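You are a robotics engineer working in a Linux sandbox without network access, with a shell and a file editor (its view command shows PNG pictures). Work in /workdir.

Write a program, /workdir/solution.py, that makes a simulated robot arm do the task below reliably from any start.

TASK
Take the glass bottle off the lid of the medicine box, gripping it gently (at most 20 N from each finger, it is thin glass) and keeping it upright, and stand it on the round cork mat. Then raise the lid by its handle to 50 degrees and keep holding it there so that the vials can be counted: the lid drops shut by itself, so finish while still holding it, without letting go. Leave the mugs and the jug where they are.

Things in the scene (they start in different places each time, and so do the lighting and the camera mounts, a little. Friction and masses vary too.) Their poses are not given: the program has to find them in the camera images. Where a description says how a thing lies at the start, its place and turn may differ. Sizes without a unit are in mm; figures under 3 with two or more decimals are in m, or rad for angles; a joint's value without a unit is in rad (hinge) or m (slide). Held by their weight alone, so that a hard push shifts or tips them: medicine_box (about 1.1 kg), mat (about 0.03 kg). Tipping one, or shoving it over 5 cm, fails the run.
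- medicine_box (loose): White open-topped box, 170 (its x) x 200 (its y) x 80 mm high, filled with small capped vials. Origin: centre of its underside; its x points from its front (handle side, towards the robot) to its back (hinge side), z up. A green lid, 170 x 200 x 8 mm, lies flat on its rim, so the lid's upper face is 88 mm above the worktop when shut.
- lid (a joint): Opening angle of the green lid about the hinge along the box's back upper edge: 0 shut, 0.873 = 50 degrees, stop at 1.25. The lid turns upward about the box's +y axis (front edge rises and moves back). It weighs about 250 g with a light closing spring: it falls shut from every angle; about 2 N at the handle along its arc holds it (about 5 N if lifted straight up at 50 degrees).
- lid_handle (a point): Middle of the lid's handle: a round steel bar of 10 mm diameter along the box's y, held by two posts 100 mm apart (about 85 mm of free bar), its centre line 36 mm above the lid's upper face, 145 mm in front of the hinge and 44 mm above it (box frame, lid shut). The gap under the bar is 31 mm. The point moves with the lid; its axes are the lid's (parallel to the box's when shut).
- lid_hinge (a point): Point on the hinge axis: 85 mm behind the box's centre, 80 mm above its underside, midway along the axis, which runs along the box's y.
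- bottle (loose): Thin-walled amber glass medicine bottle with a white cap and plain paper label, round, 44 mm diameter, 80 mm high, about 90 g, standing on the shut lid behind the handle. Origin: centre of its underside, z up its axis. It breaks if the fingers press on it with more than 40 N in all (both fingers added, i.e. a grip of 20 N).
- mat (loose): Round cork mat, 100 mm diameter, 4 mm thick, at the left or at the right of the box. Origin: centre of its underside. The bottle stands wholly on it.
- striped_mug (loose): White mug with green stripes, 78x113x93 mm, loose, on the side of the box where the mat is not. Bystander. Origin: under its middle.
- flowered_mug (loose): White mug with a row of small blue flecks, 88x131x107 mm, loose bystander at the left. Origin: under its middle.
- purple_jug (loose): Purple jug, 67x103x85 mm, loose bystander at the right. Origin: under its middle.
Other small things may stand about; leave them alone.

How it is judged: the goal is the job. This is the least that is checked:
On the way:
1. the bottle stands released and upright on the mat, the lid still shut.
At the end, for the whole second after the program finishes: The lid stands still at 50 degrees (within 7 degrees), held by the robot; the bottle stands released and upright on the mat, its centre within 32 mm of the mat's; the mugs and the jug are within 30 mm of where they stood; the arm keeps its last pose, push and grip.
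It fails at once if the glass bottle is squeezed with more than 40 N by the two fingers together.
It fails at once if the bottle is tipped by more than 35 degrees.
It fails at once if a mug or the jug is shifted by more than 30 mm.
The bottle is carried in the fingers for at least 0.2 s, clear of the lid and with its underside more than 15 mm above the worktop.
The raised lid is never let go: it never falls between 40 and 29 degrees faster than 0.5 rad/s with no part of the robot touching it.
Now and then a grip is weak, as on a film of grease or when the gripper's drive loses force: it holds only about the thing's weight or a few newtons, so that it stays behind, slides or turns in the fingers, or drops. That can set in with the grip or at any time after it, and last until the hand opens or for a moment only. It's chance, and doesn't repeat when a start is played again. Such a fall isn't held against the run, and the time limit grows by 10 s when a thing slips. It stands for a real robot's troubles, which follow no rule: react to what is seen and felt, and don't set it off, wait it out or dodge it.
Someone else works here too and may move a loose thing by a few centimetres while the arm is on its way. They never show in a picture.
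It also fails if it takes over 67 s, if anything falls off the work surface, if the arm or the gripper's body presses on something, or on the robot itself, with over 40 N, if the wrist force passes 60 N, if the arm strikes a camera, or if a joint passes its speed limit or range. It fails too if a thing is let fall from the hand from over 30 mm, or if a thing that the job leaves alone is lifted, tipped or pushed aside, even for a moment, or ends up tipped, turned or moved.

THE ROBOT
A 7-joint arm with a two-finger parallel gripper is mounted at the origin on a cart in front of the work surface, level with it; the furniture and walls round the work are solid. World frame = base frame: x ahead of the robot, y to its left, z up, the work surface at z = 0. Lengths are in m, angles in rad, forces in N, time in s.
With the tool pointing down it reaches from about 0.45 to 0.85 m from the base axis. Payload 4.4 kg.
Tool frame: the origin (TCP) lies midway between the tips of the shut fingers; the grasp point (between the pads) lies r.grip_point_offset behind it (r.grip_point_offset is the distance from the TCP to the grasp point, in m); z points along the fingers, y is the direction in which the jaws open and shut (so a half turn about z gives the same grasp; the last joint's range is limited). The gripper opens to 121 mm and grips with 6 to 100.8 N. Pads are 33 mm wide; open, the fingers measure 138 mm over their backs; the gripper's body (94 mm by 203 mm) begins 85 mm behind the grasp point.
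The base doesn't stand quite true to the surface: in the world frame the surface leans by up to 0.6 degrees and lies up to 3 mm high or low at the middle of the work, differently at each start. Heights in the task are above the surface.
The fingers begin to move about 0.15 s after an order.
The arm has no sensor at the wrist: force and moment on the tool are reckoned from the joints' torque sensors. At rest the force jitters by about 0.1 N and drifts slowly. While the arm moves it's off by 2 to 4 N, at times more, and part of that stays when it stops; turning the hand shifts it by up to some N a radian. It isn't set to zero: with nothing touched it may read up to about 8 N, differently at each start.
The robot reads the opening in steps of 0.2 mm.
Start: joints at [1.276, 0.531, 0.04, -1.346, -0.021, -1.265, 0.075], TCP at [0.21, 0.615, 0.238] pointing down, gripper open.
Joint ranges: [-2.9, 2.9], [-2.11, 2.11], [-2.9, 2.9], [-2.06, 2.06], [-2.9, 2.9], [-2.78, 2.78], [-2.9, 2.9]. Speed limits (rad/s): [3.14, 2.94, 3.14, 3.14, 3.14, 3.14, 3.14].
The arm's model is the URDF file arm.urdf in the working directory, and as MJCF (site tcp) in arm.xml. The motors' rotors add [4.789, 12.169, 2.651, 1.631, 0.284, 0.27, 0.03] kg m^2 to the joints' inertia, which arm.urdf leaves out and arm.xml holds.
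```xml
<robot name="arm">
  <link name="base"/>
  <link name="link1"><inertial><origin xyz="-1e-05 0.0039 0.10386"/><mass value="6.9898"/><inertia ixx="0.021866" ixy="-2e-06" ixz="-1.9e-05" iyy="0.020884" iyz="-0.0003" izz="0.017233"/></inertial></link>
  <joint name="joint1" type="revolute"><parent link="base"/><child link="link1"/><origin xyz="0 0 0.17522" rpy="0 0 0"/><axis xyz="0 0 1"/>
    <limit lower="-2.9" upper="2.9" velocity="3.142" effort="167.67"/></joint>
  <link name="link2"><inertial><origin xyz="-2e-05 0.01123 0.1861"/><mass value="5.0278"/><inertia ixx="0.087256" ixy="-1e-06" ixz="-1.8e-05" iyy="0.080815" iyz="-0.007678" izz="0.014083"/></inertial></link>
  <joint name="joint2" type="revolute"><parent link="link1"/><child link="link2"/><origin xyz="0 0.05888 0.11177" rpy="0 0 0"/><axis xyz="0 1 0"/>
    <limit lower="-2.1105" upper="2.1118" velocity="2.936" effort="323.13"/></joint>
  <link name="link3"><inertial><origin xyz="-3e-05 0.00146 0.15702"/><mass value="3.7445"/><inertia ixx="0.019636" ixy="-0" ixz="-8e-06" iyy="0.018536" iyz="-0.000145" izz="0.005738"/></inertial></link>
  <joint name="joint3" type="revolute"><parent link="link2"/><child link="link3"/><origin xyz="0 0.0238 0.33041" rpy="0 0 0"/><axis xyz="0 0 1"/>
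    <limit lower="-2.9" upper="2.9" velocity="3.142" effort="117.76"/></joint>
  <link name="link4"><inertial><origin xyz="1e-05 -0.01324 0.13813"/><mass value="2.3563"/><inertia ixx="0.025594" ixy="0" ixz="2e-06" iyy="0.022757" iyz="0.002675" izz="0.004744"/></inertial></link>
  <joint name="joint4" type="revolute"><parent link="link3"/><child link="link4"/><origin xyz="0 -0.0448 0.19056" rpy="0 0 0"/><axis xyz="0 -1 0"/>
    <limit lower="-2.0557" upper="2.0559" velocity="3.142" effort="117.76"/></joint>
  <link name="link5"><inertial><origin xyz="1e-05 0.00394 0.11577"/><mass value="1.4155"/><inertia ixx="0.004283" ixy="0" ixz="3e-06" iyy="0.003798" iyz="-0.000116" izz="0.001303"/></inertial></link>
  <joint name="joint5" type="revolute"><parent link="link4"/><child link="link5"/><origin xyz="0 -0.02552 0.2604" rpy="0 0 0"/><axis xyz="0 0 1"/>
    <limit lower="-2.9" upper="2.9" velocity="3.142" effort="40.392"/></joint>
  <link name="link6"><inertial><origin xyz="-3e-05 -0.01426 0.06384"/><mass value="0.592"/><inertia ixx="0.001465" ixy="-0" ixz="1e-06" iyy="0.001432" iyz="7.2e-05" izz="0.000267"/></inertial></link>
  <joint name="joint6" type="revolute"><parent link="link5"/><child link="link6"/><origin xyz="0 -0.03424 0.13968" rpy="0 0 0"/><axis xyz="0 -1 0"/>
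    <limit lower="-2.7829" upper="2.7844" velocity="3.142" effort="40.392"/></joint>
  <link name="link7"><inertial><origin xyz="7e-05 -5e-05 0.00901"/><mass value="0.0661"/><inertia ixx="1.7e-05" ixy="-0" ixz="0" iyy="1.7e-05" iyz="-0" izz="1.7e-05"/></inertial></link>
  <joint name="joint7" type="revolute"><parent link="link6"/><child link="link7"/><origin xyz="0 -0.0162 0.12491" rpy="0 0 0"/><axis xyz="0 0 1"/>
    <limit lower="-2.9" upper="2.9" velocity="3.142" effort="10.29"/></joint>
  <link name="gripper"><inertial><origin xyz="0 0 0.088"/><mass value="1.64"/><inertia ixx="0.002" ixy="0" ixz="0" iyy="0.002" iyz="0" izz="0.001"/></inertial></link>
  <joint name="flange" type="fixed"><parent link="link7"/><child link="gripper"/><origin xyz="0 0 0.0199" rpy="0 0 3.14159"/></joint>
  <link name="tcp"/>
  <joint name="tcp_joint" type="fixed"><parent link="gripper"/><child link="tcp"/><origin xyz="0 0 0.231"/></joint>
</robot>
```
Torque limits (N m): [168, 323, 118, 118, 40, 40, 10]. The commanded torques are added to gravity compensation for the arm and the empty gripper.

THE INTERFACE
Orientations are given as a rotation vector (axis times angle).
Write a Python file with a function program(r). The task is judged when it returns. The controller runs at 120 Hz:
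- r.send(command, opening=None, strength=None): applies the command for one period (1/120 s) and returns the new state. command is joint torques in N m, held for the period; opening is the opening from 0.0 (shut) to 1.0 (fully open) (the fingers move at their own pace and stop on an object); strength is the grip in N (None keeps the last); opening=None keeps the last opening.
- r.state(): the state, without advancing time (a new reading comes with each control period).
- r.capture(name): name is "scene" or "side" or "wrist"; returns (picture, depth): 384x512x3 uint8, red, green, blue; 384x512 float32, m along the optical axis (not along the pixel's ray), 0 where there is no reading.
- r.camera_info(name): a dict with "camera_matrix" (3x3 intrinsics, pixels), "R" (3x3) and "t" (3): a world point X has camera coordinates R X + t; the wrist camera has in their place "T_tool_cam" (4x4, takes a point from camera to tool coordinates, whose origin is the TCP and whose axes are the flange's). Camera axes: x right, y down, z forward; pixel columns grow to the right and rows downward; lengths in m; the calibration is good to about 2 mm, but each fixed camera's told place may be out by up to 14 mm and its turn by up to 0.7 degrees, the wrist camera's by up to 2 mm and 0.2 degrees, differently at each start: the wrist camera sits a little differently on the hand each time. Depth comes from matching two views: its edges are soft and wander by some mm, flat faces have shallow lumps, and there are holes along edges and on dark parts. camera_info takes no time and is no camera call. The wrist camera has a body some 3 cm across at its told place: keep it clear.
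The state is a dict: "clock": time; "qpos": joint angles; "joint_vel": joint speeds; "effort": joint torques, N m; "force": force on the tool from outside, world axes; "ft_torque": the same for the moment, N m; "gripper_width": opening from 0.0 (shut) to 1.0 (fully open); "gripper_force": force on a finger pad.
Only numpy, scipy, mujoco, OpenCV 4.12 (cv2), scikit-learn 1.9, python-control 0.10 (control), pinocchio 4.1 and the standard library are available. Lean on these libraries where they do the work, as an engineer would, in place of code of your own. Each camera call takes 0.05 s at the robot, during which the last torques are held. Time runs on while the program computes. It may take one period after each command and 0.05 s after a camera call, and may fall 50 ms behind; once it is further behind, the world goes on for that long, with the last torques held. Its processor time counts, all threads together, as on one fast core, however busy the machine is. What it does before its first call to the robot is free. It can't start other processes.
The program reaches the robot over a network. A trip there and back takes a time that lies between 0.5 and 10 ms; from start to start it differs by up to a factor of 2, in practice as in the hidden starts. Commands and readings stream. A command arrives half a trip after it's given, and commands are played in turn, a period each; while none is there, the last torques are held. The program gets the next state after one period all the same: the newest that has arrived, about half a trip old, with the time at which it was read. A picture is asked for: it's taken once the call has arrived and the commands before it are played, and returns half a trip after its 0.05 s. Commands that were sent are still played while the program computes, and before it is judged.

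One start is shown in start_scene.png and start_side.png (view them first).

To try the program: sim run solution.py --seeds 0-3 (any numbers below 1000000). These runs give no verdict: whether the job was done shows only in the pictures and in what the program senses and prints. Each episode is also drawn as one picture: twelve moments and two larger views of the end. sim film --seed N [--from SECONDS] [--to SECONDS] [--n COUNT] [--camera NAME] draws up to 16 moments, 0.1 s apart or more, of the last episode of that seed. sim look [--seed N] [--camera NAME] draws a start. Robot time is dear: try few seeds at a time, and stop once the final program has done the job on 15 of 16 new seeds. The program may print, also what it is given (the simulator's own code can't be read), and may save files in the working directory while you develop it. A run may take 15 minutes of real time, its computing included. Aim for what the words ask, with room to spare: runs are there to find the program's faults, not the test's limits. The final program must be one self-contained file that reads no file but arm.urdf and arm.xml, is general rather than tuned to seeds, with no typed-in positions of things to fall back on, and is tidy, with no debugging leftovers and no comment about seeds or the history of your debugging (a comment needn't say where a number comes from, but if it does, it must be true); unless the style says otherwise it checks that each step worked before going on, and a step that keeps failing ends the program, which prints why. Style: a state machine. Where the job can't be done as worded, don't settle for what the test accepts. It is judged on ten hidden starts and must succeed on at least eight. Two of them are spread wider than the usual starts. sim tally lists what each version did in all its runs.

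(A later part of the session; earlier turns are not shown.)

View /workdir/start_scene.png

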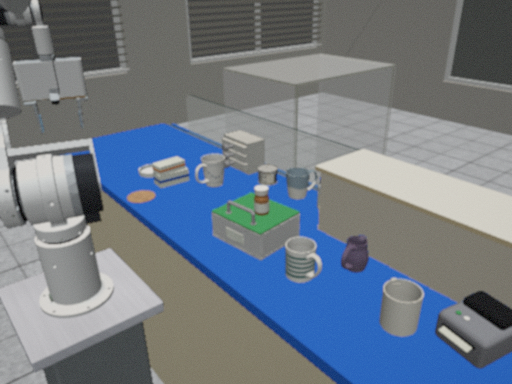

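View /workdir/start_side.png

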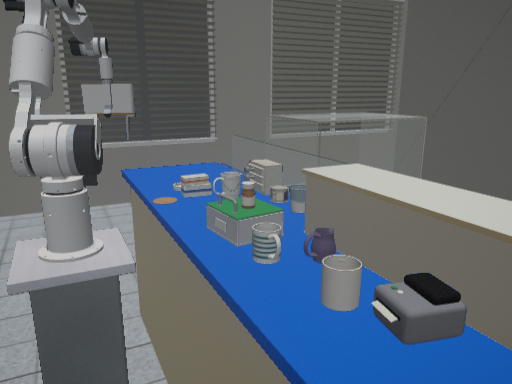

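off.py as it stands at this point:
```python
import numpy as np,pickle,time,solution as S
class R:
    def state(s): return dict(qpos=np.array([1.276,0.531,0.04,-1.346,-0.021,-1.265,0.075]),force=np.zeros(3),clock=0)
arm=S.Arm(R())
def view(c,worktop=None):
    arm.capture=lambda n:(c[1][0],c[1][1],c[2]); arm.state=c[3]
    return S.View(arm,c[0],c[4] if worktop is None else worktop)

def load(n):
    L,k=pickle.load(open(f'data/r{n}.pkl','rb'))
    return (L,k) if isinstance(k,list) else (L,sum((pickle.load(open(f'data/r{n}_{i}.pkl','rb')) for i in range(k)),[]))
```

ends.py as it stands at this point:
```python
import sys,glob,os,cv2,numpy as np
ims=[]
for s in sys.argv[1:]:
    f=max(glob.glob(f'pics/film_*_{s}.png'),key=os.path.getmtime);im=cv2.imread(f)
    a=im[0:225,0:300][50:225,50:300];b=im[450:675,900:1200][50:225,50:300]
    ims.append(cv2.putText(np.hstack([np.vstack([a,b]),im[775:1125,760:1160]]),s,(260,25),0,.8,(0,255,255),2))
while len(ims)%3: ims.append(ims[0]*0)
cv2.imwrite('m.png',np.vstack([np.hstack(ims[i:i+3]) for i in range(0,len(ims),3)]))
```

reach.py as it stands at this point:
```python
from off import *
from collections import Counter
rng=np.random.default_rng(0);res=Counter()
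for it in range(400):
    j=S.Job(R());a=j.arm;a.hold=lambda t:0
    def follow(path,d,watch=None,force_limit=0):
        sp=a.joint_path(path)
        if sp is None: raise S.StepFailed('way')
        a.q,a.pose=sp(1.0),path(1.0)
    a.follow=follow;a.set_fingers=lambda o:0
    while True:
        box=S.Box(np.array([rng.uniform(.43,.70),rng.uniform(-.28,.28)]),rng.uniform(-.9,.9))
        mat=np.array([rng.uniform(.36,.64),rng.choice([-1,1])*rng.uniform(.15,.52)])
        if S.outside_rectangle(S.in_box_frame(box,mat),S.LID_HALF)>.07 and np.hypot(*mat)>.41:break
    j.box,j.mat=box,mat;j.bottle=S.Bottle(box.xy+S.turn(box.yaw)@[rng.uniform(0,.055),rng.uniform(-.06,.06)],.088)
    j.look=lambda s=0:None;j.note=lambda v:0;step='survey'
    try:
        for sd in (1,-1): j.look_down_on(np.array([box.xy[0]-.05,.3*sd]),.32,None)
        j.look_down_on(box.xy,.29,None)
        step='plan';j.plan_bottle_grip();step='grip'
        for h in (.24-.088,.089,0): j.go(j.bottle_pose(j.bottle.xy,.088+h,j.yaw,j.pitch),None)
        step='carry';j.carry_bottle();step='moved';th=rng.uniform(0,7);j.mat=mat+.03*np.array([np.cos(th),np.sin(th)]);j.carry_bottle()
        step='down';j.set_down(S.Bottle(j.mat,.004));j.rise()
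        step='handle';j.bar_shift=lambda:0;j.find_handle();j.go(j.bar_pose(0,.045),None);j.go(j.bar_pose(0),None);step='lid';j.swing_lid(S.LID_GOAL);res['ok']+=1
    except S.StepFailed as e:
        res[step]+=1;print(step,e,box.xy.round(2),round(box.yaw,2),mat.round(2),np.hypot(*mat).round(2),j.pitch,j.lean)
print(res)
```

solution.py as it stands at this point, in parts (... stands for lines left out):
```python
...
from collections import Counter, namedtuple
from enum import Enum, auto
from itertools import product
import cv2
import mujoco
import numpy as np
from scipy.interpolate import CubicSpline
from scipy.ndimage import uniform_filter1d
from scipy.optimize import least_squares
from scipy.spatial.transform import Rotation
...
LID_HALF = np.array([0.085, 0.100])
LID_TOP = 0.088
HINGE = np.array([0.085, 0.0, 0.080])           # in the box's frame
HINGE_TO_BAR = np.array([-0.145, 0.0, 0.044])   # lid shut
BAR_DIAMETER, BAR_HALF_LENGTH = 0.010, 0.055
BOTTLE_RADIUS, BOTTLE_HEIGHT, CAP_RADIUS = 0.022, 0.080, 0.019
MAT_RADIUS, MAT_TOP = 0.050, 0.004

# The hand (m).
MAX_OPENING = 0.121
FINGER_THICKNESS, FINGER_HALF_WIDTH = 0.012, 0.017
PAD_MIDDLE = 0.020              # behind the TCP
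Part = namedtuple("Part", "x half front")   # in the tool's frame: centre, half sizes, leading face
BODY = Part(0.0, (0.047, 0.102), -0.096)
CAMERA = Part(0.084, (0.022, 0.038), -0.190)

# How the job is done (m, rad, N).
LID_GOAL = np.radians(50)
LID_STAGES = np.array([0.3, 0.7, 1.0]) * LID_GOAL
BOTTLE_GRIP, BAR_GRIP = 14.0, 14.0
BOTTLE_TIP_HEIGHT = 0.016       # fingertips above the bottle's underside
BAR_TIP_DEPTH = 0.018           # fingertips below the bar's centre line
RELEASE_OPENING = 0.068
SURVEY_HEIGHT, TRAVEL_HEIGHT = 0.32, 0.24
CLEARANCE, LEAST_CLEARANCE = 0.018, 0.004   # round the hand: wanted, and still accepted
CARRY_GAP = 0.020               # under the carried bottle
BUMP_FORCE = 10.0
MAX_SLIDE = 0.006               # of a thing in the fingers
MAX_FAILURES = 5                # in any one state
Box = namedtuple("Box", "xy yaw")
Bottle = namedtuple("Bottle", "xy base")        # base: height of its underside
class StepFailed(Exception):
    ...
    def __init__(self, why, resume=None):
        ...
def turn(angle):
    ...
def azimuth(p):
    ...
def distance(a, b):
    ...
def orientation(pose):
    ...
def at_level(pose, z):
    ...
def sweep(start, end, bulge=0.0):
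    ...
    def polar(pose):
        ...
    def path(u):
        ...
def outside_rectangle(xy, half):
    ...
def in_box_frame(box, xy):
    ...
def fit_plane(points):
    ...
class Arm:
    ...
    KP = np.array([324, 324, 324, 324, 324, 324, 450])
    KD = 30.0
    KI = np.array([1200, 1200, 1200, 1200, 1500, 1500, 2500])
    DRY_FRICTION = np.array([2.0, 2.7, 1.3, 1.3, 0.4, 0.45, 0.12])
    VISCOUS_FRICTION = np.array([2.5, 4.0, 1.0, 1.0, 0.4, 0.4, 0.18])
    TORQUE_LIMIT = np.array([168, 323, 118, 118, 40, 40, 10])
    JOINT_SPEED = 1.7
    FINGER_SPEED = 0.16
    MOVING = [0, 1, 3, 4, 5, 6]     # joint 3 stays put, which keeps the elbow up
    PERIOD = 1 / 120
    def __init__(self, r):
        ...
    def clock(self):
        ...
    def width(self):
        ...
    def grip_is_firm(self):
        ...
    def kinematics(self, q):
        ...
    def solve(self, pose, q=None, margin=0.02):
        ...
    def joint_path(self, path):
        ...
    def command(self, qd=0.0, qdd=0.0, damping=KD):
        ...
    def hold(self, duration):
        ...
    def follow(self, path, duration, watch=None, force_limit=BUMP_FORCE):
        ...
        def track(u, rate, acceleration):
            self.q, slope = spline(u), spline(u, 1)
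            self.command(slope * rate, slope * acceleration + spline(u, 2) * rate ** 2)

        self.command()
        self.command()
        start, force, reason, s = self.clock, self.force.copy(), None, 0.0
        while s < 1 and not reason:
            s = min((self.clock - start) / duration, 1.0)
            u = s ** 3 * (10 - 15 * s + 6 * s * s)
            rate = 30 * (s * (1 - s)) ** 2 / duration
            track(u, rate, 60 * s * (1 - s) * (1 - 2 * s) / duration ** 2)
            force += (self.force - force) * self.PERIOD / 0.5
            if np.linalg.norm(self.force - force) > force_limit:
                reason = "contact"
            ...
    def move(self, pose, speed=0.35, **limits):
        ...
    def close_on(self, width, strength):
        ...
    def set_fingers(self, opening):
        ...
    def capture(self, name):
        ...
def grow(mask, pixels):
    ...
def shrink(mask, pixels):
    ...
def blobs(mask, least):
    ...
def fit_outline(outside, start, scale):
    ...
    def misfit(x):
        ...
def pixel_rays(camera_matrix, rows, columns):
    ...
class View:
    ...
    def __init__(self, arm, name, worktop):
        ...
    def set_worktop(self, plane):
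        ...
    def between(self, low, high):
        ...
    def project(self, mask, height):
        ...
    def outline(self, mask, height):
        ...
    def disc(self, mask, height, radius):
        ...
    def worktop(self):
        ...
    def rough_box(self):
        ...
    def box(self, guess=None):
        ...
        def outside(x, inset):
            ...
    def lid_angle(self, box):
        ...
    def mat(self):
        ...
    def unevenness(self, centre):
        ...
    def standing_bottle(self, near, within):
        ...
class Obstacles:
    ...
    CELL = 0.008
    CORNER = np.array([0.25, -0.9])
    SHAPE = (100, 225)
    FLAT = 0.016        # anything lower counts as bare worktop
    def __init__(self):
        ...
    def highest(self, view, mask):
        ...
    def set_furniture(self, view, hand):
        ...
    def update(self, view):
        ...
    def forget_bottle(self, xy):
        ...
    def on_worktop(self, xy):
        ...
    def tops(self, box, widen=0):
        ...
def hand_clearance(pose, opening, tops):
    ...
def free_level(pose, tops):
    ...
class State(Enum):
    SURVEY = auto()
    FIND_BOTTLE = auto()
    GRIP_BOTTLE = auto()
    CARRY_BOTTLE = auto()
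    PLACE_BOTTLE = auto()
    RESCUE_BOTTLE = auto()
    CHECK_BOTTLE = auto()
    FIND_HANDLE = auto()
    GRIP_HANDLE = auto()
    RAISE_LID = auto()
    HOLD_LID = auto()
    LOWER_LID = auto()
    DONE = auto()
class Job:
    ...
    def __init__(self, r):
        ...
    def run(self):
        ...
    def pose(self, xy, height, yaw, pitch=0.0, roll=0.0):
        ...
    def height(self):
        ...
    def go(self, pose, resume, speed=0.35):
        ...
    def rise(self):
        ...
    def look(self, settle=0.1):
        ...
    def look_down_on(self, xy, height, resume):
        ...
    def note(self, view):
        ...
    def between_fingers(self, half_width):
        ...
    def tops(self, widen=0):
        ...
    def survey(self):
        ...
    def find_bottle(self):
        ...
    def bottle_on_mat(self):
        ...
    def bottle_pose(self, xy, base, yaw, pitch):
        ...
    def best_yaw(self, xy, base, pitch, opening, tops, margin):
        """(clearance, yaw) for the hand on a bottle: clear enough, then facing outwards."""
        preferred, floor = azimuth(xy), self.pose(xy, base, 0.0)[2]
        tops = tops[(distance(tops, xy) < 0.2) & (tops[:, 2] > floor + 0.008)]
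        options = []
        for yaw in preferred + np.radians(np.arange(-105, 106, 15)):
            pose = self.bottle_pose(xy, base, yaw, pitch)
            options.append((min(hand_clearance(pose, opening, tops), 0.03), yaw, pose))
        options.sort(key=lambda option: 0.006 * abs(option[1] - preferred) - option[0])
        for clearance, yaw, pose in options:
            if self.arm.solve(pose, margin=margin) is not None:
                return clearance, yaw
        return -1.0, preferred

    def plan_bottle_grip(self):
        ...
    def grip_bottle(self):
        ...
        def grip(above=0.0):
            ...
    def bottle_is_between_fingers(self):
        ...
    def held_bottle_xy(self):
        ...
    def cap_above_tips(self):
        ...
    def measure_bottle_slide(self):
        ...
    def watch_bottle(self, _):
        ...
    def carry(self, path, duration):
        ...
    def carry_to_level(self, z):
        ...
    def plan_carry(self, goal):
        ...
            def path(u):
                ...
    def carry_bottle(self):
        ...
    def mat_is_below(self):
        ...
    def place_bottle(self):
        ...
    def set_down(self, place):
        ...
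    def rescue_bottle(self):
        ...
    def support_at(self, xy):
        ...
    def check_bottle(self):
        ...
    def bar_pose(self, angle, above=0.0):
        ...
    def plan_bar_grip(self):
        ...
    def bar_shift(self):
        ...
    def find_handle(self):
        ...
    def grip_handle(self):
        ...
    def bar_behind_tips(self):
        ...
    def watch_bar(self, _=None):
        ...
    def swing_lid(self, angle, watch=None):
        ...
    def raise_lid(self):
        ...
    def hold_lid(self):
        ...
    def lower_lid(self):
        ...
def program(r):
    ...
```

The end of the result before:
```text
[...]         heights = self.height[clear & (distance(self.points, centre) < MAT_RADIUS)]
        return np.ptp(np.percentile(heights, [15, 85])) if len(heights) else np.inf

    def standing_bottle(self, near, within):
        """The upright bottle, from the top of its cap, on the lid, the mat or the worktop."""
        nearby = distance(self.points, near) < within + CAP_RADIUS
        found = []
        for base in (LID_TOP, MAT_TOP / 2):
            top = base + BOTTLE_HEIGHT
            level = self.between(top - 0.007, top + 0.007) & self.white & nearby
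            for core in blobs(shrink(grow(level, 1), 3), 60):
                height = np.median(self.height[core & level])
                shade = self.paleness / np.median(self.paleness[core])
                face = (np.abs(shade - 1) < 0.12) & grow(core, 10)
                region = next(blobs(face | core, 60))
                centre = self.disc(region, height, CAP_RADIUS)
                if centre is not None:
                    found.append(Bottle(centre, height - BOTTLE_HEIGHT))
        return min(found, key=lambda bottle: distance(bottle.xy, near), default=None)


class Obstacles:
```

```bash
cd /workdir; python3 - <<'E'
from off import *
import glob,re
o=[]
for n in [re.findall(r'r(\d+)\.pkl',f)[0] for f in glob.glob('data/r????.pkl')]:
    L,caps=load(n)
    if caps[-2][5]: o.append((S.distance(view([c for c in caps if c[0]=='scene'][0]).rough_box(),caps[-2][5][0]),np.degrees(view(caps[-2]).lid_angle(S.Box(*caps[-2][5])))))
print(np.array(o).T.round(3))
E
```

```text
[[3.6000e-02 3.5000e-02 4.7000e-02 2.9000e-02 4.7000e-02 4.0000e-02
  4.6000e-02 2.4000e-02 2.9000e-02 4.3000e-02 4.8000e-02 4.5000e-02
  3.1000e-02 3.8000e-02 3.7000e-02 3.1000e-02 4.5000e-02]
 [5.0012e+01 4.9920e+01 4.9519e+01 4.9661e+01 4.9037e+01 4.9303e+01
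  4.9019e+01 4.9827e+01 4.9203e+01 4.9388e+01 4.9949e+01 4.9869e+01
  4.9073e+01 4.9022e+01 4.8991e+01 4.9302e+01 4.6261e+01]]
```

```bash
cd /workdir; md5sum solution.py; sim run solution.py --seeds 301,400-407 | grep -v -E 'drawn|printed| s  (SURVEY|GRIP|CARRY|PLACE|CHECK|FIND_H|RAISE|HOLD)'; python3 ends.py 301 400 401 402 403 404 405 406 407
```

View /workdir/m.png

```text
5a85a7e46c03570b9e1da4492e6d7246  solution.py
seed 301: ran (28.85 s)
  peaks (forces smoothed over 0.04 s; joint_speed as a share of its limit): {'wrist_N': 6.25, 'joint_speed': 0.54}; upsets: ['mat was moved 23 mm at 10.8 s']
             the mat has moved
             no room or no reach for the hand at the mat
     12.1 s  RESCUE_BOTTLE
     14.0 s  FIND_BOTTLE
             lid at 49.3 degrees
     27.6 s  DONE
seed 400: ran (25.7 s)
  peaks (forces smoothed over 0.04 s; joint_speed as a share of its limit): {'wrist_N': 8.58, 'joint_speed': 0.54}
             bottle 1 mm from the mat's centre
             lid at 49.1 degrees
     24.4 s  DONE
seed 401: ran (27.99 s)
  peaks (forces smoothed over 0.04 s; joint_speed as a share of its limit): {'wrist_N': 8.13, 'joint_speed': 0.5}; upsets: ['mat was moved 19 mm at 10.8 s']
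             the mat has moved
             bottle 1 mm from the mat's centre
             lid at 49.2 degrees
     26.7 s  DONE
seed 402: ran (27.68 s)
  peaks (forces smoothed over 0.04 s; joint_speed as a share of its limit): {'wrist_N': 6.71, 'joint_speed': 0.46}; upsets: ['mat was moved 20 mm at 5.0 s']
             the mat has moved
             bottle 0 mm from the mat's centre
             lid at 48.8 degrees
     26.4 s  DONE
seed 403: ran (37.86 s)
  peaks (forces smoothed over 0.04 s; joint_speed as a share of its limit): {'wrist_N': 10.45, 'joint_speed': 0.54}; upsets: ['mat was moved 28 mm at 21.3 s']
             the grip on the bottle has given way
      6.7 s  RESCUE_BOTTLE
      7.4 s  FIND_BOTTLE
             the grip on the bottle has given way
     13.0 s  RESCUE_BOTTLE
     14.1 s  FIND_BOTTLE
             the mat has moved
             bottle 1 mm from the mat's centre
             lid at 49.5 degrees
     36.6 s  DONE
seed 404: ran (23.88 s)
  peaks (forces smoothed over 0.04 s; joint_speed as a share of its limit): {'wrist_N': 5.94, 'joint_speed': 0.51}; upsets: ['mat was moved 27 mm at 7.8 s']
             the mat has moved
             bottle 1 mm from the mat's centre
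             lid at 49.4 degrees
     22.6 s  DONE
seed 405: ran (25.97 s)
  peaks (forces smoothed over 0.04 s; joint_speed as a share of its limit): {'wrist_N': 6.1, 'joint_speed': 0.43}
             bottle 1 mm from the mat's centre
             lid at 48.9 degrees
     24.7 s  DONE
seed 406: ran (24.72 s)
  peaks (forces smoothed over 0.04 s; joint_speed as a share of its limit): {'wrist_N': 4.22, 'joint_speed': 0.52}
             bottle 1 mm from the mat's centre
             lid at 49.3 degrees
     23.4 s  DONE
seed 407: ran (25.87 s)
  peaks (forces smoothed over 0.04 s; joint_speed as a share of its limit): {'wrist_N': 7.76, 'joint_speed': 0.51}
             bottle 1 mm from the mat's centre
             lid at 49.4 degrees
     24.6 s  DONE
9 run
```

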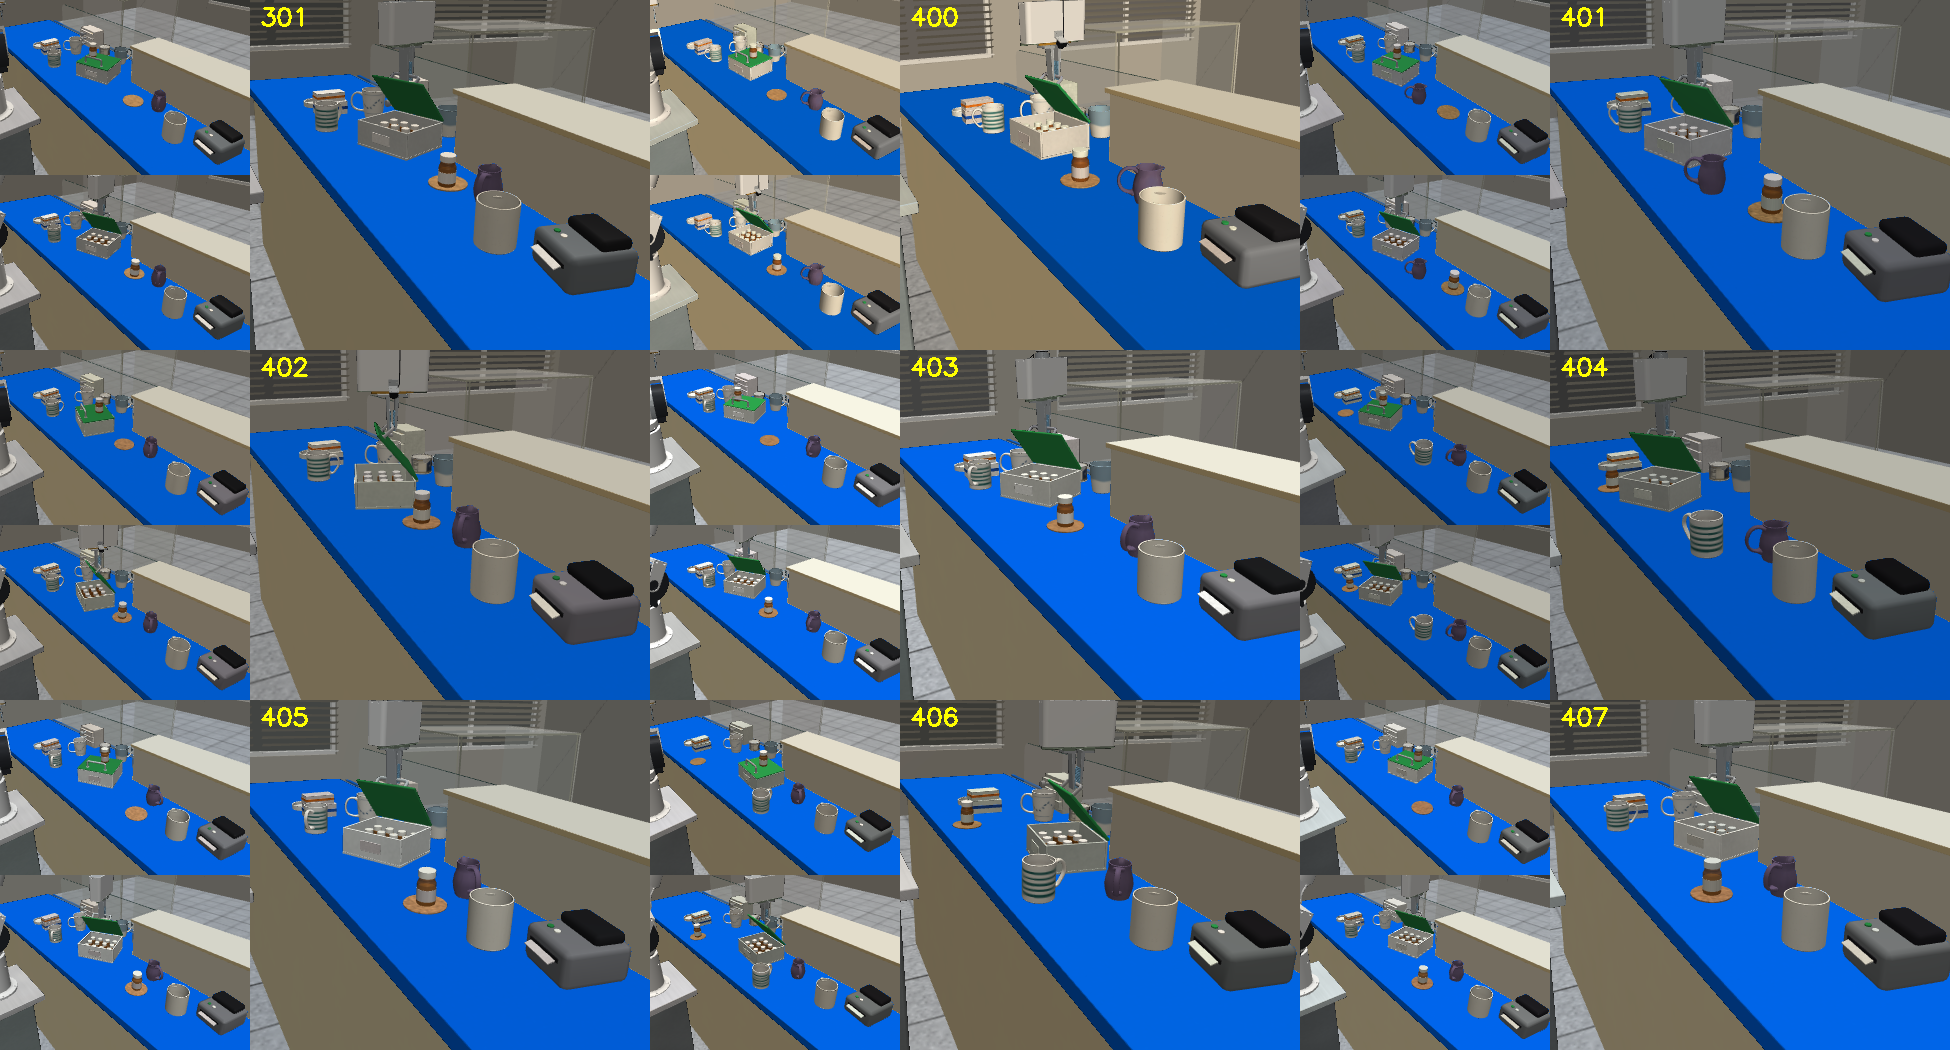

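```bash
cd /workdir; python3 - <<'E'
s=open('reach.py').read()
s=s.replace("mat=np.array([rng.uniform(.36,.64),rng.choice([-1,1])*rng.uniform(.15,.52)])","mat=np.array([rng.uniform(.52,.625),-rng.uniform(.2,.45)])").replace("rng.uniform(.43,.70),rng.uniform(-.28,.28)","rng.uniform(.48,.62),rng.uniform(-.05,.2)").replace("range(400)","range(150)")
s=s.replace("    j.look=","    c=j.obstacles.centres;j.obstacles.furniture[(c[...,0]>.675)&(c[...,1]<-.17)]=.23\n    j.look=")
s=s.replace("res['ok']+=1","res[round(mat[0]*50)/50,'ok']+=1").replace("res[step]+=1;print(step,e,box.xy.round(2),round(box.yaw,2),mat.round(2),np.hypot(*mat).round(2),j.pitch,j.lean)","res[round(mat[0]*50)/50,step]+=1").replace("print(res)","print(sorted(res.items()))")
open('reach2.py','w').write(s)
E
python3 reach2.py
mkdir -p alt; sed 's/np.arange(-105, 106, 15)/np.arange(-160, 161, 16)/' solution.py > alt/solution.py; cp off.py reach2.py reach.py arm.xml alt/; cd alt; python3 reach2.py; python3 reach.py | tail -4
```

```text
[((0.52, 'ok'), 16), ((0.54, 'moved'), 4), ((0.54, 'ok'), 21), ((0.56, 'moved'), 15), ((0.56, 'ok'), 18), ((0.58, 'moved'), 10), ((0.58, 'ok'), 14), ((0.6, 'moved'), 14), ((0.6, 'ok'), 7), ((0.6, 'plan'), 16), ((0.62, 'moved'), 1), ((0.62, 'plan'), 14)]
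[((0.52, 'ok'), 16), ((0.54, 'ok'), 19), ((0.56, 'ok'), 22), ((0.58, 'moved'), 5), ((0.58, 'ok'), 29), ((0.6, 'moved'), 15), ((0.6, 'ok'), 22), ((0.62, 'moved'), 8), ((0.62, 'ok'), 14)]
moved no room or no reach for the hand at the mat [ 0.67 -0.23] 0.84 [ 0.41 -0.27] 0.49 0.06981317007977318 None
Counter({'ok': 399, 'moved': 1})
```

```bash
cd /workdir; python3 - <<'E'
s=open('alt/solution.py').read()
a='''            if np.linalg.norm(self.force - force) > force_limit:
'''
assert s.count(a)==1
s=s.replace(a,'''            turning = 2.5 * abs(self.state["joint_vel"][6])     # shifts the reading too
            if np.linalg.norm(self.force - force) > force_limit + turning:
''')
open('solution.py','w').write(s)
E
md5sum solution.py; sim run solution.py --seeds 301,17 | grep -v -E 'printed| s  (SURVEY|GRIP|CARRY|PLACE|CHECK|FIND_H|RAISE|HOLD)'; sim film --seed 301 --from 9 --to 21 --n 12 --camera scene
```

```text
6320b16d125c2abe9376c82ab958e506  solution.py
seed 301: ran (28.2 s)
  peaks (forces smoothed over 0.04 s; joint_speed as a share of its limit): {'wrist_N': 11.08, 'joint_speed': 0.54}; upsets: ['mat was moved 23 mm at 10.6 s']
             the mat has moved
             bottle 2 mm from the mat's centre
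             lid at 49.7 degrees
     26.9 s  DONE
seed 17: ran (29.93 s)
  peaks (forces smoothed over 0.04 s; joint_speed as a share of its limit): {'wrist_N': 6.43, 'joint_speed': 0.54}
             bottle 2 mm from the mat's centre
             lid at 48.6 degrees
     28.6 s  DONE
seed 17 drawn, picture: /workdir/pics/film_75_17.png
seed 301 drawn, picture: /workdir/pics/film_75_301.png
2 run
picture: /workdir/pics/part_2_301.png
```

View /workdir/pics/part_2_301.png

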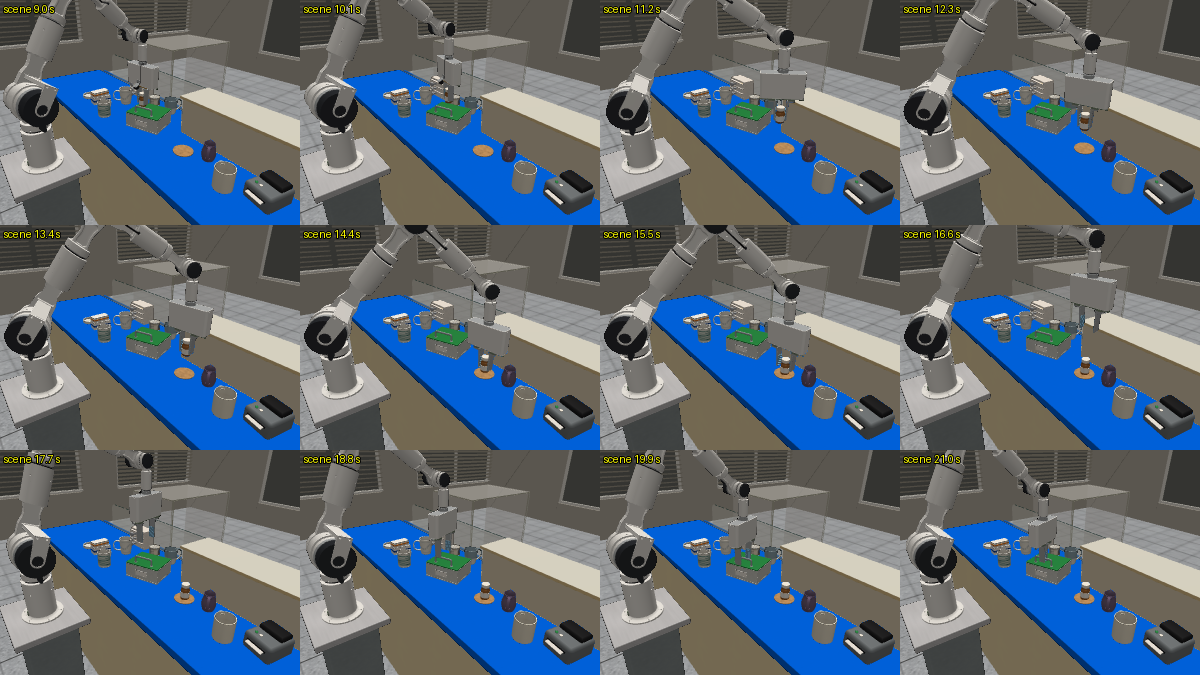

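```bash
cd /workdir; sed -i 's/^BODY = Part(0.0, (0.047, 0.102), -0.096)/BODY = Part(-0.009, (0.056, 0.102), -0.096)     # with the bracket opposite the camera/' solution.py; grep -n '^BODY' solution.py; python3 reach2.py; python3 reach.py | tail -2; python3 an3.py | grep plan
```

```text
35:BODY = Part(-0.009, (0.056, 0.102), -0.096)     # with the bracket opposite the camera
[((0.52, 'ok'), 16), ((0.54, 'moved'), 2), ((0.54, 'ok'), 17), ((0.56, 'moved'), 4), ((0.56, 'ok'), 18), ((0.58, 'moved'), 11), ((0.58, 'ok'), 23), ((0.6, 'moved'), 16), ((0.6, 'ok'), 21), ((0.62, 'moved'), 10), ((0.62, 'ok'), 12)]
moved no room or no reach for the hand at the mat [ 0.67 -0.23] 0.84 [ 0.41 -0.27] 0.49 0.06981317007977318 None
Counter({'ok': 399, 'moved': 1})
Traceback (most recent call last):
  File "/workdir/an3.py", line 20, in <module>
    cl,yaw=j.best_yaw(j.mat,.004,j.pitch,.068,j.tops(),S.azimuth(j.mat),.03);path=j.plan_carry(j.bottle_pose(j.mat,.004,yaw,j.pitch))
           ~~~~~~~~~~^^^^^^^^^^^^^^^^^^^^^^^^^^^^^^^^^^^^^^^^^^^^^^^^^^^^^^^
TypeError: Job.best_yaw() takes 7 positional arguments but 8 were given
```

```bash
cd /workdir; md5sum solution.py; sim run solution.py --seeds 500-507 | grep -v -E 'drawn|printed| s  (SURVEY|GRIP|CARRY|PLACE|CHECK|FIND_H|RAISE|HOLD)'; python3 ends.py 500 501 502 503 504 505 506 507
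```

View /workdir/m.png

```text
82a5701e1861483f91afcf300208ab23  solution.py
seed 500: ran (24.59 s)
  peaks (forces smoothed over 0.04 s; joint_speed as a share of its limit): {'wrist_N': 4.37, 'joint_speed': 0.54}; upsets: ['mat was moved 22 mm at 8.0 s']
             the mat has moved
             bottle 1 mm from the mat's centre
             lid at 49.1 degrees
     23.3 s  DONE
seed 501: ran (23.24 s)
  peaks (forces smoothed over 0.04 s; joint_speed as a share of its limit): {'wrist_N': 4.86, 'joint_speed': 0.52}
             bottle 2 mm from the mat's centre
             lid at 49.1 degrees
     21.9 s  DONE
seed 502: ran (24.79 s)
  peaks (forces smoothed over 0.04 s; joint_speed as a share of its limit): {'wrist_N': 6.01, 'joint_speed': 0.45}; upsets: ['mat was moved 20 mm at 7.9 s']
             the mat has moved
             bottle 1 mm from the mat's centre
             lid at 49.1 degrees
     23.5 s  DONE
seed 503: ran (26.65 s)
  peaks (forces smoothed over 0.04 s; joint_speed as a share of its limit): {'wrist_N': 4.28, 'joint_speed': 0.46}
             bottle 3 mm from the mat's centre
             lid at 48.4 degrees
     25.4 s  DONE
seed 504: ran (30.85 s)
  peaks (forces smoothed over 0.04 s; joint_speed as a share of its limit): {'wrist_N': 7.81, 'joint_speed': 0.53}
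             the bottle slid 10 mm in the fingers
      7.7 s  RESCUE_BOTTLE
      9.0 s  FIND_BOTTLE
             bottle 2 mm from the mat's centre
             lid at 48.4 degrees
     29.6 s  DONE
seed 505: ran (22.85 s)
  peaks (forces smoothed over 0.04 s; joint_speed as a share of its limit): {'wrist_N': 8.9, 'joint_speed': 0.54}
             bottle 1 mm from the mat's centre
             lid at 49.2 degrees
     21.6 s  DONE
seed 506: ran (32.14 s)
  peaks (forces smoothed over 0.04 s; joint_speed as a share of its limit): {'wrist_N': 7.25, 'joint_speed': 0.5}; upsets: ['mat was moved 34 mm at 14.2 s']
             the grip on the bottle has given way
      6.7 s  RESCUE_BOTTLE
      7.5 s  FIND_BOTTLE
             the mat has moved
             bottle 1 mm from the mat's centre
             lid at 49.2 degrees
     30.8 s  DONE
seed 507: ran (23.74 s)
  peaks (forces smoothed over 0.04 s; joint_speed as a share of its limit): {'wrist_N': 5.72, 'joint_speed': 0.54}
             bottle 2 mm from the mat's centre
             lid at 49.5 degrees
     22.4 s  DONE
8 run
```

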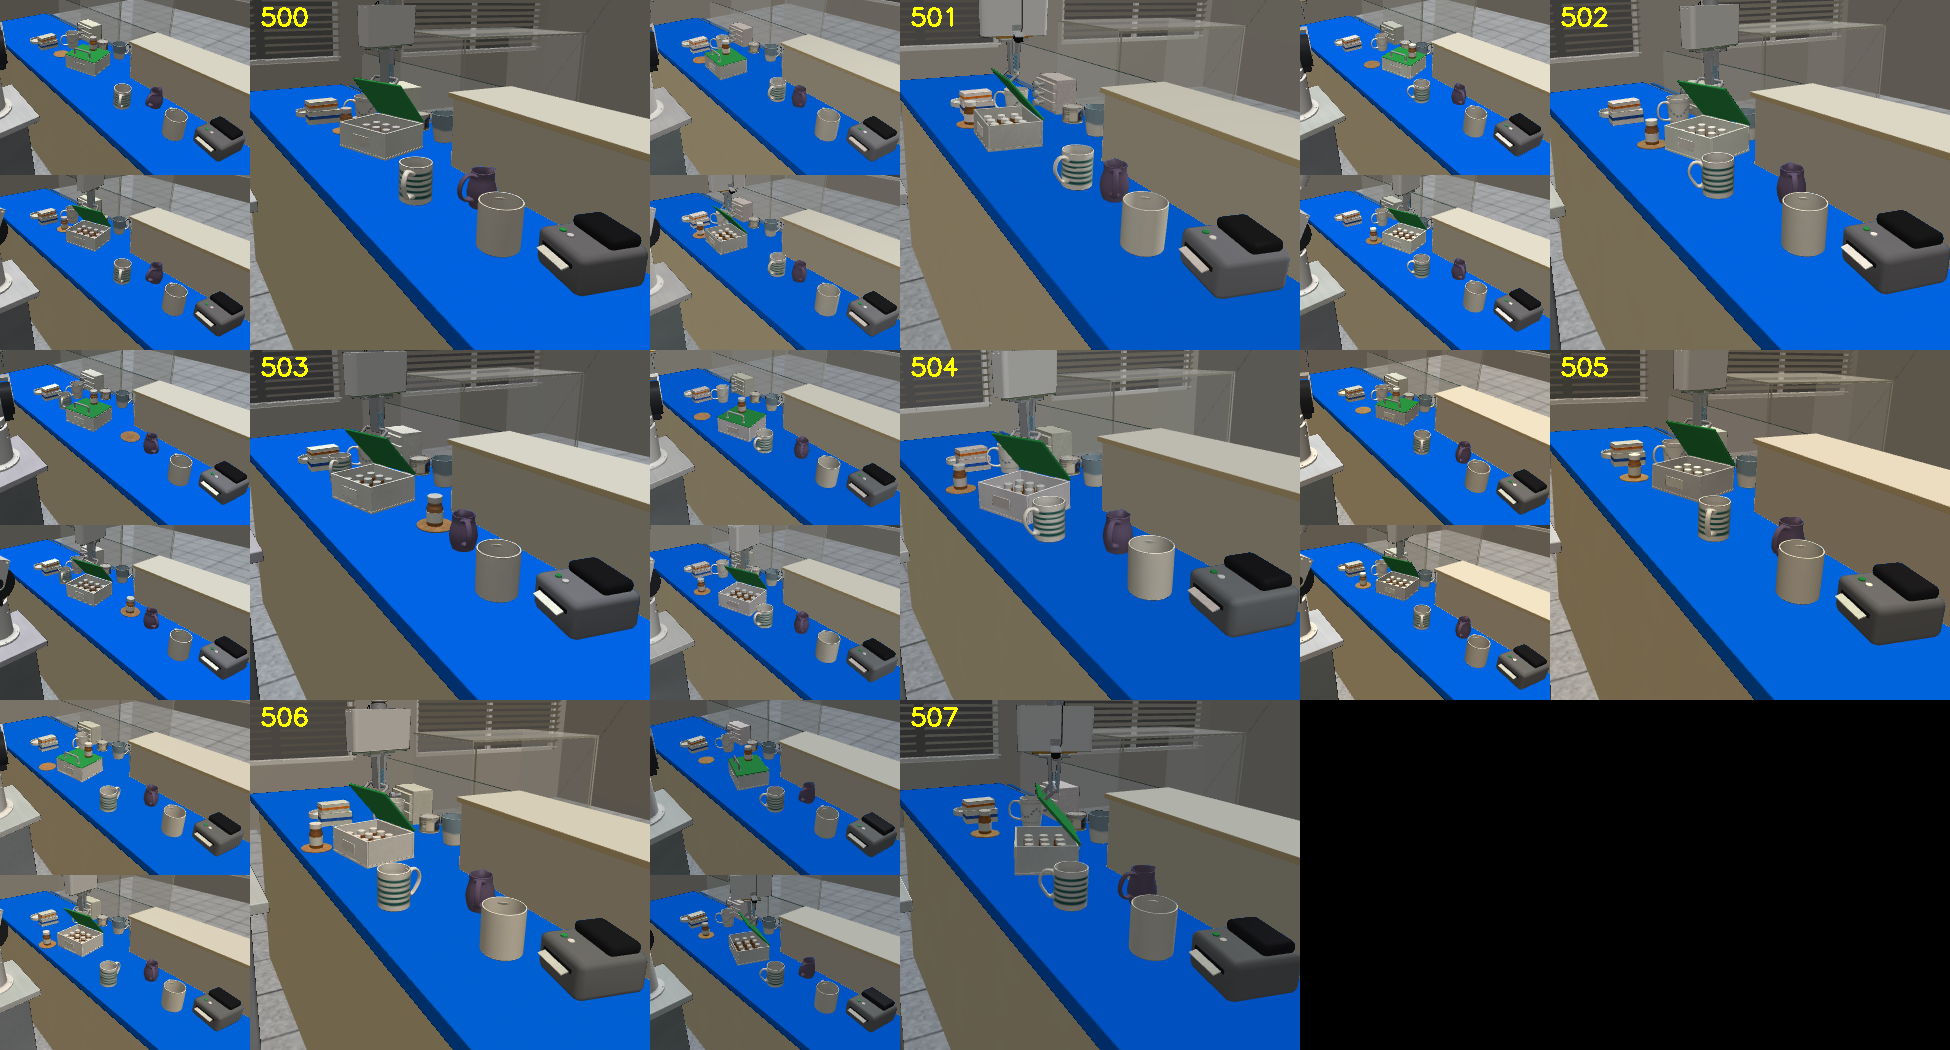

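```bash
cd /workdir; sim run solution.py --seeds 508-515 | grep -v -E 'drawn|printed| s  (SURVEY|GRIP|CARRY|PLACE|CHECK|FIND_H|RAISE|HOLD)'; python3 ends.py 508 509 510 511 512 513 514 515
```

View /workdir/m.png

```text
seed 508: ran (27.06 s)
  peaks (forces smoothed over 0.04 s; joint_speed as a share of its limit): {'wrist_N': 6.37, 'joint_speed': 0.54}; upsets: ['mat was moved 34 mm at 10.5 s']
             the mat has moved
             bottle 1 mm from the mat's centre
             lid at 48.9 degrees
     25.8 s  DONE
seed 509: ran (24.14 s)
  peaks (forces smoothed over 0.04 s; joint_speed as a share of its limit): {'wrist_N': 4.22, 'joint_speed': 0.51}
             bottle 1 mm from the mat's centre
             lid at 49.2 degrees
     22.8 s  DONE
seed 510: ran (23.81 s)
  peaks (forces smoothed over 0.04 s; joint_speed as a share of its limit): {'wrist_N': 6.57, 'joint_speed': 0.51}
             bottle 1 mm from the mat's centre
             lid at 49.5 degrees
     22.5 s  DONE
seed 511: ran (23.31 s)
  peaks (forces smoothed over 0.04 s; joint_speed as a share of its limit): {'wrist_N': 12.92, 'joint_speed': 0.49}
             bottle 0 mm from the mat's centre
             lid at 49.1 degrees
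     22.0 s  DONE
seed 512: ran (33.86 s)
  peaks (forces smoothed over 0.04 s; joint_speed as a share of its limit): {'wrist_N': 6.73, 'joint_speed': 0.48}
             the grip on the bottle has given way
      9.0 s  RESCUE_BOTTLE
      9.8 s  FIND_BOTTLE
             bottle 1 mm from the mat's centre
             lid at 48.5 degrees
     32.6 s  DONE
seed 513: ran (27.82 s)
  peaks (forces smoothed over 0.04 s; joint_speed as a share of its limit): {'wrist_N': 11.02, 'joint_speed': 0.51}; upsets: ['mat was moved 31 mm at 11.1 s']
             the mat has moved
             bottle 1 mm from the mat's centre
             lid at 49.0 degrees
     26.5 s  DONE
seed 514: ran (27.85 s)
  peaks (forces smoothed over 0.04 s; joint_speed as a share of its limit): {'wrist_N': 6.41, 'joint_speed': 0.45}
             bottle 2 mm from the mat's centre
             lid at 49.0 degrees
     26.6 s  DONE
seed 515: ran (23.56 s)
  peaks (forces smoothed over 0.04 s; joint_speed as a share of its limit): {'wrist_N': 9.86, 'joint_speed': 0.52}
             bottle 1 mm from the mat's centre
             lid at 49.1 degrees
     22.3 s  DONE
8 run
```

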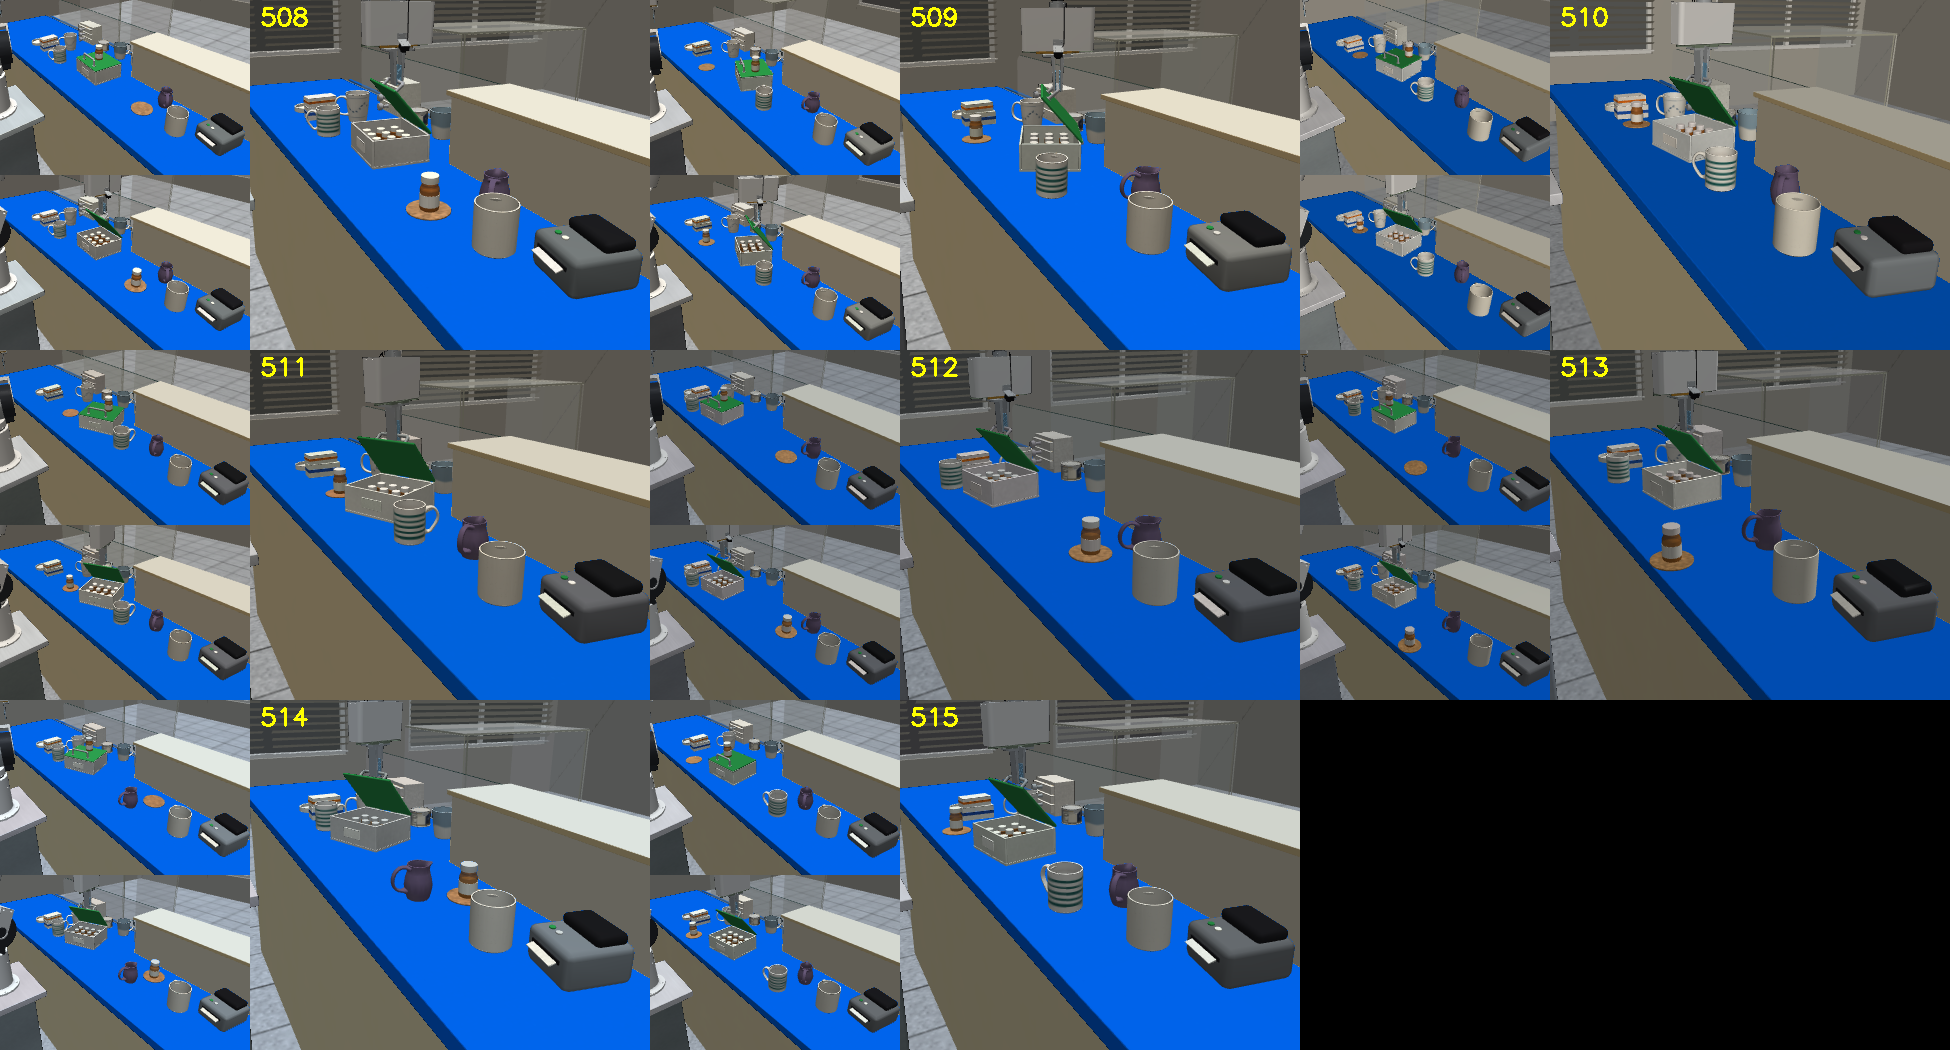

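```bash
cd /workdir; rm -rf alt data __pycache__ an?.py cmp.py dev.py ends.py inj* lg.py off.py old_solution.py probe?.py reach*.py sheet.py viz.py m.png m2.png o.txt; md5sum solution.py; ls; grep -n -i -E 'seed|debug|open\(' solution.py; sim tally
```

```text
82a5701e1861483f91afcf300208ab23  solution.py
arm.urdf
arm.xml
pics
solution.py
start_scene.png
start_side.png
versions 1-2: 2 runs
version 3, dev.py: 5 runs, on seeds 0-4; peak wrist force 17 N, highest fall 0 mm, largest shift of a thing to be left alone 0 mm
version 4, dev.py: 17 runs, on seeds 5-10,12,22,25,29,108,211,301; peak wrist force 13 N, highest fall 0 mm, largest shift of a thing to be left alone 0 mm
version 5, inj_a.py: 1 runs, on seeds 15; peak wrist force 9 N, highest fall 0 mm, largest shift of a thing to be left alone 0 mm
version 6, inj_b.py: 1 runs, on seeds 17; peak wrist force 10 N, highest fall 16 mm, largest shift of a thing to be left alone 0 mm
version 7, inj_c.py: 1 runs, on seeds 20; peak wrist force 4 N, highest fall 20 mm, largest shift of a thing to be left alone 0 mm
version 8, solution.py: 11 runs, on seeds 100-110; peak wrist force 11 N, highest fall 0 mm, largest shift of a thing to be left alone 0 mm
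version 9, inj_d.py: 1 runs, on seeds 30; peak wrist force 7 N, highest fall 0 mm, largest shift of a thing to be left alone 0 mm
version 10, solution.py: 16 runs, on seeds 200-215; peak wrist force 11 N, highest fall 0 mm, largest shift of a thing to be left alone 0 mm
version 11, solution.py: 9 runs, on seeds 211,300-307; peak wrist force 11 N, highest fall 0 mm, largest shift of a thing to be left alone 0 mm
version 12, solution.py: 9 runs, on seeds 301,400-407; peak wrist force 10 N, highest fall 0 mm, largest shift of a thing to be left alone 0 mm
version 13, solution.py: 2 runs, on seeds 17,301; peak wrist force 11 N, highest fall 0 mm, largest shift of a thing to be left alone 0 mm
version 14, solution.py as it stands: 16 runs, on seeds 500-515; peak wrist force 13 N, highest fall 0 mm, largest shift of a thing to be left alone 0 mm
```

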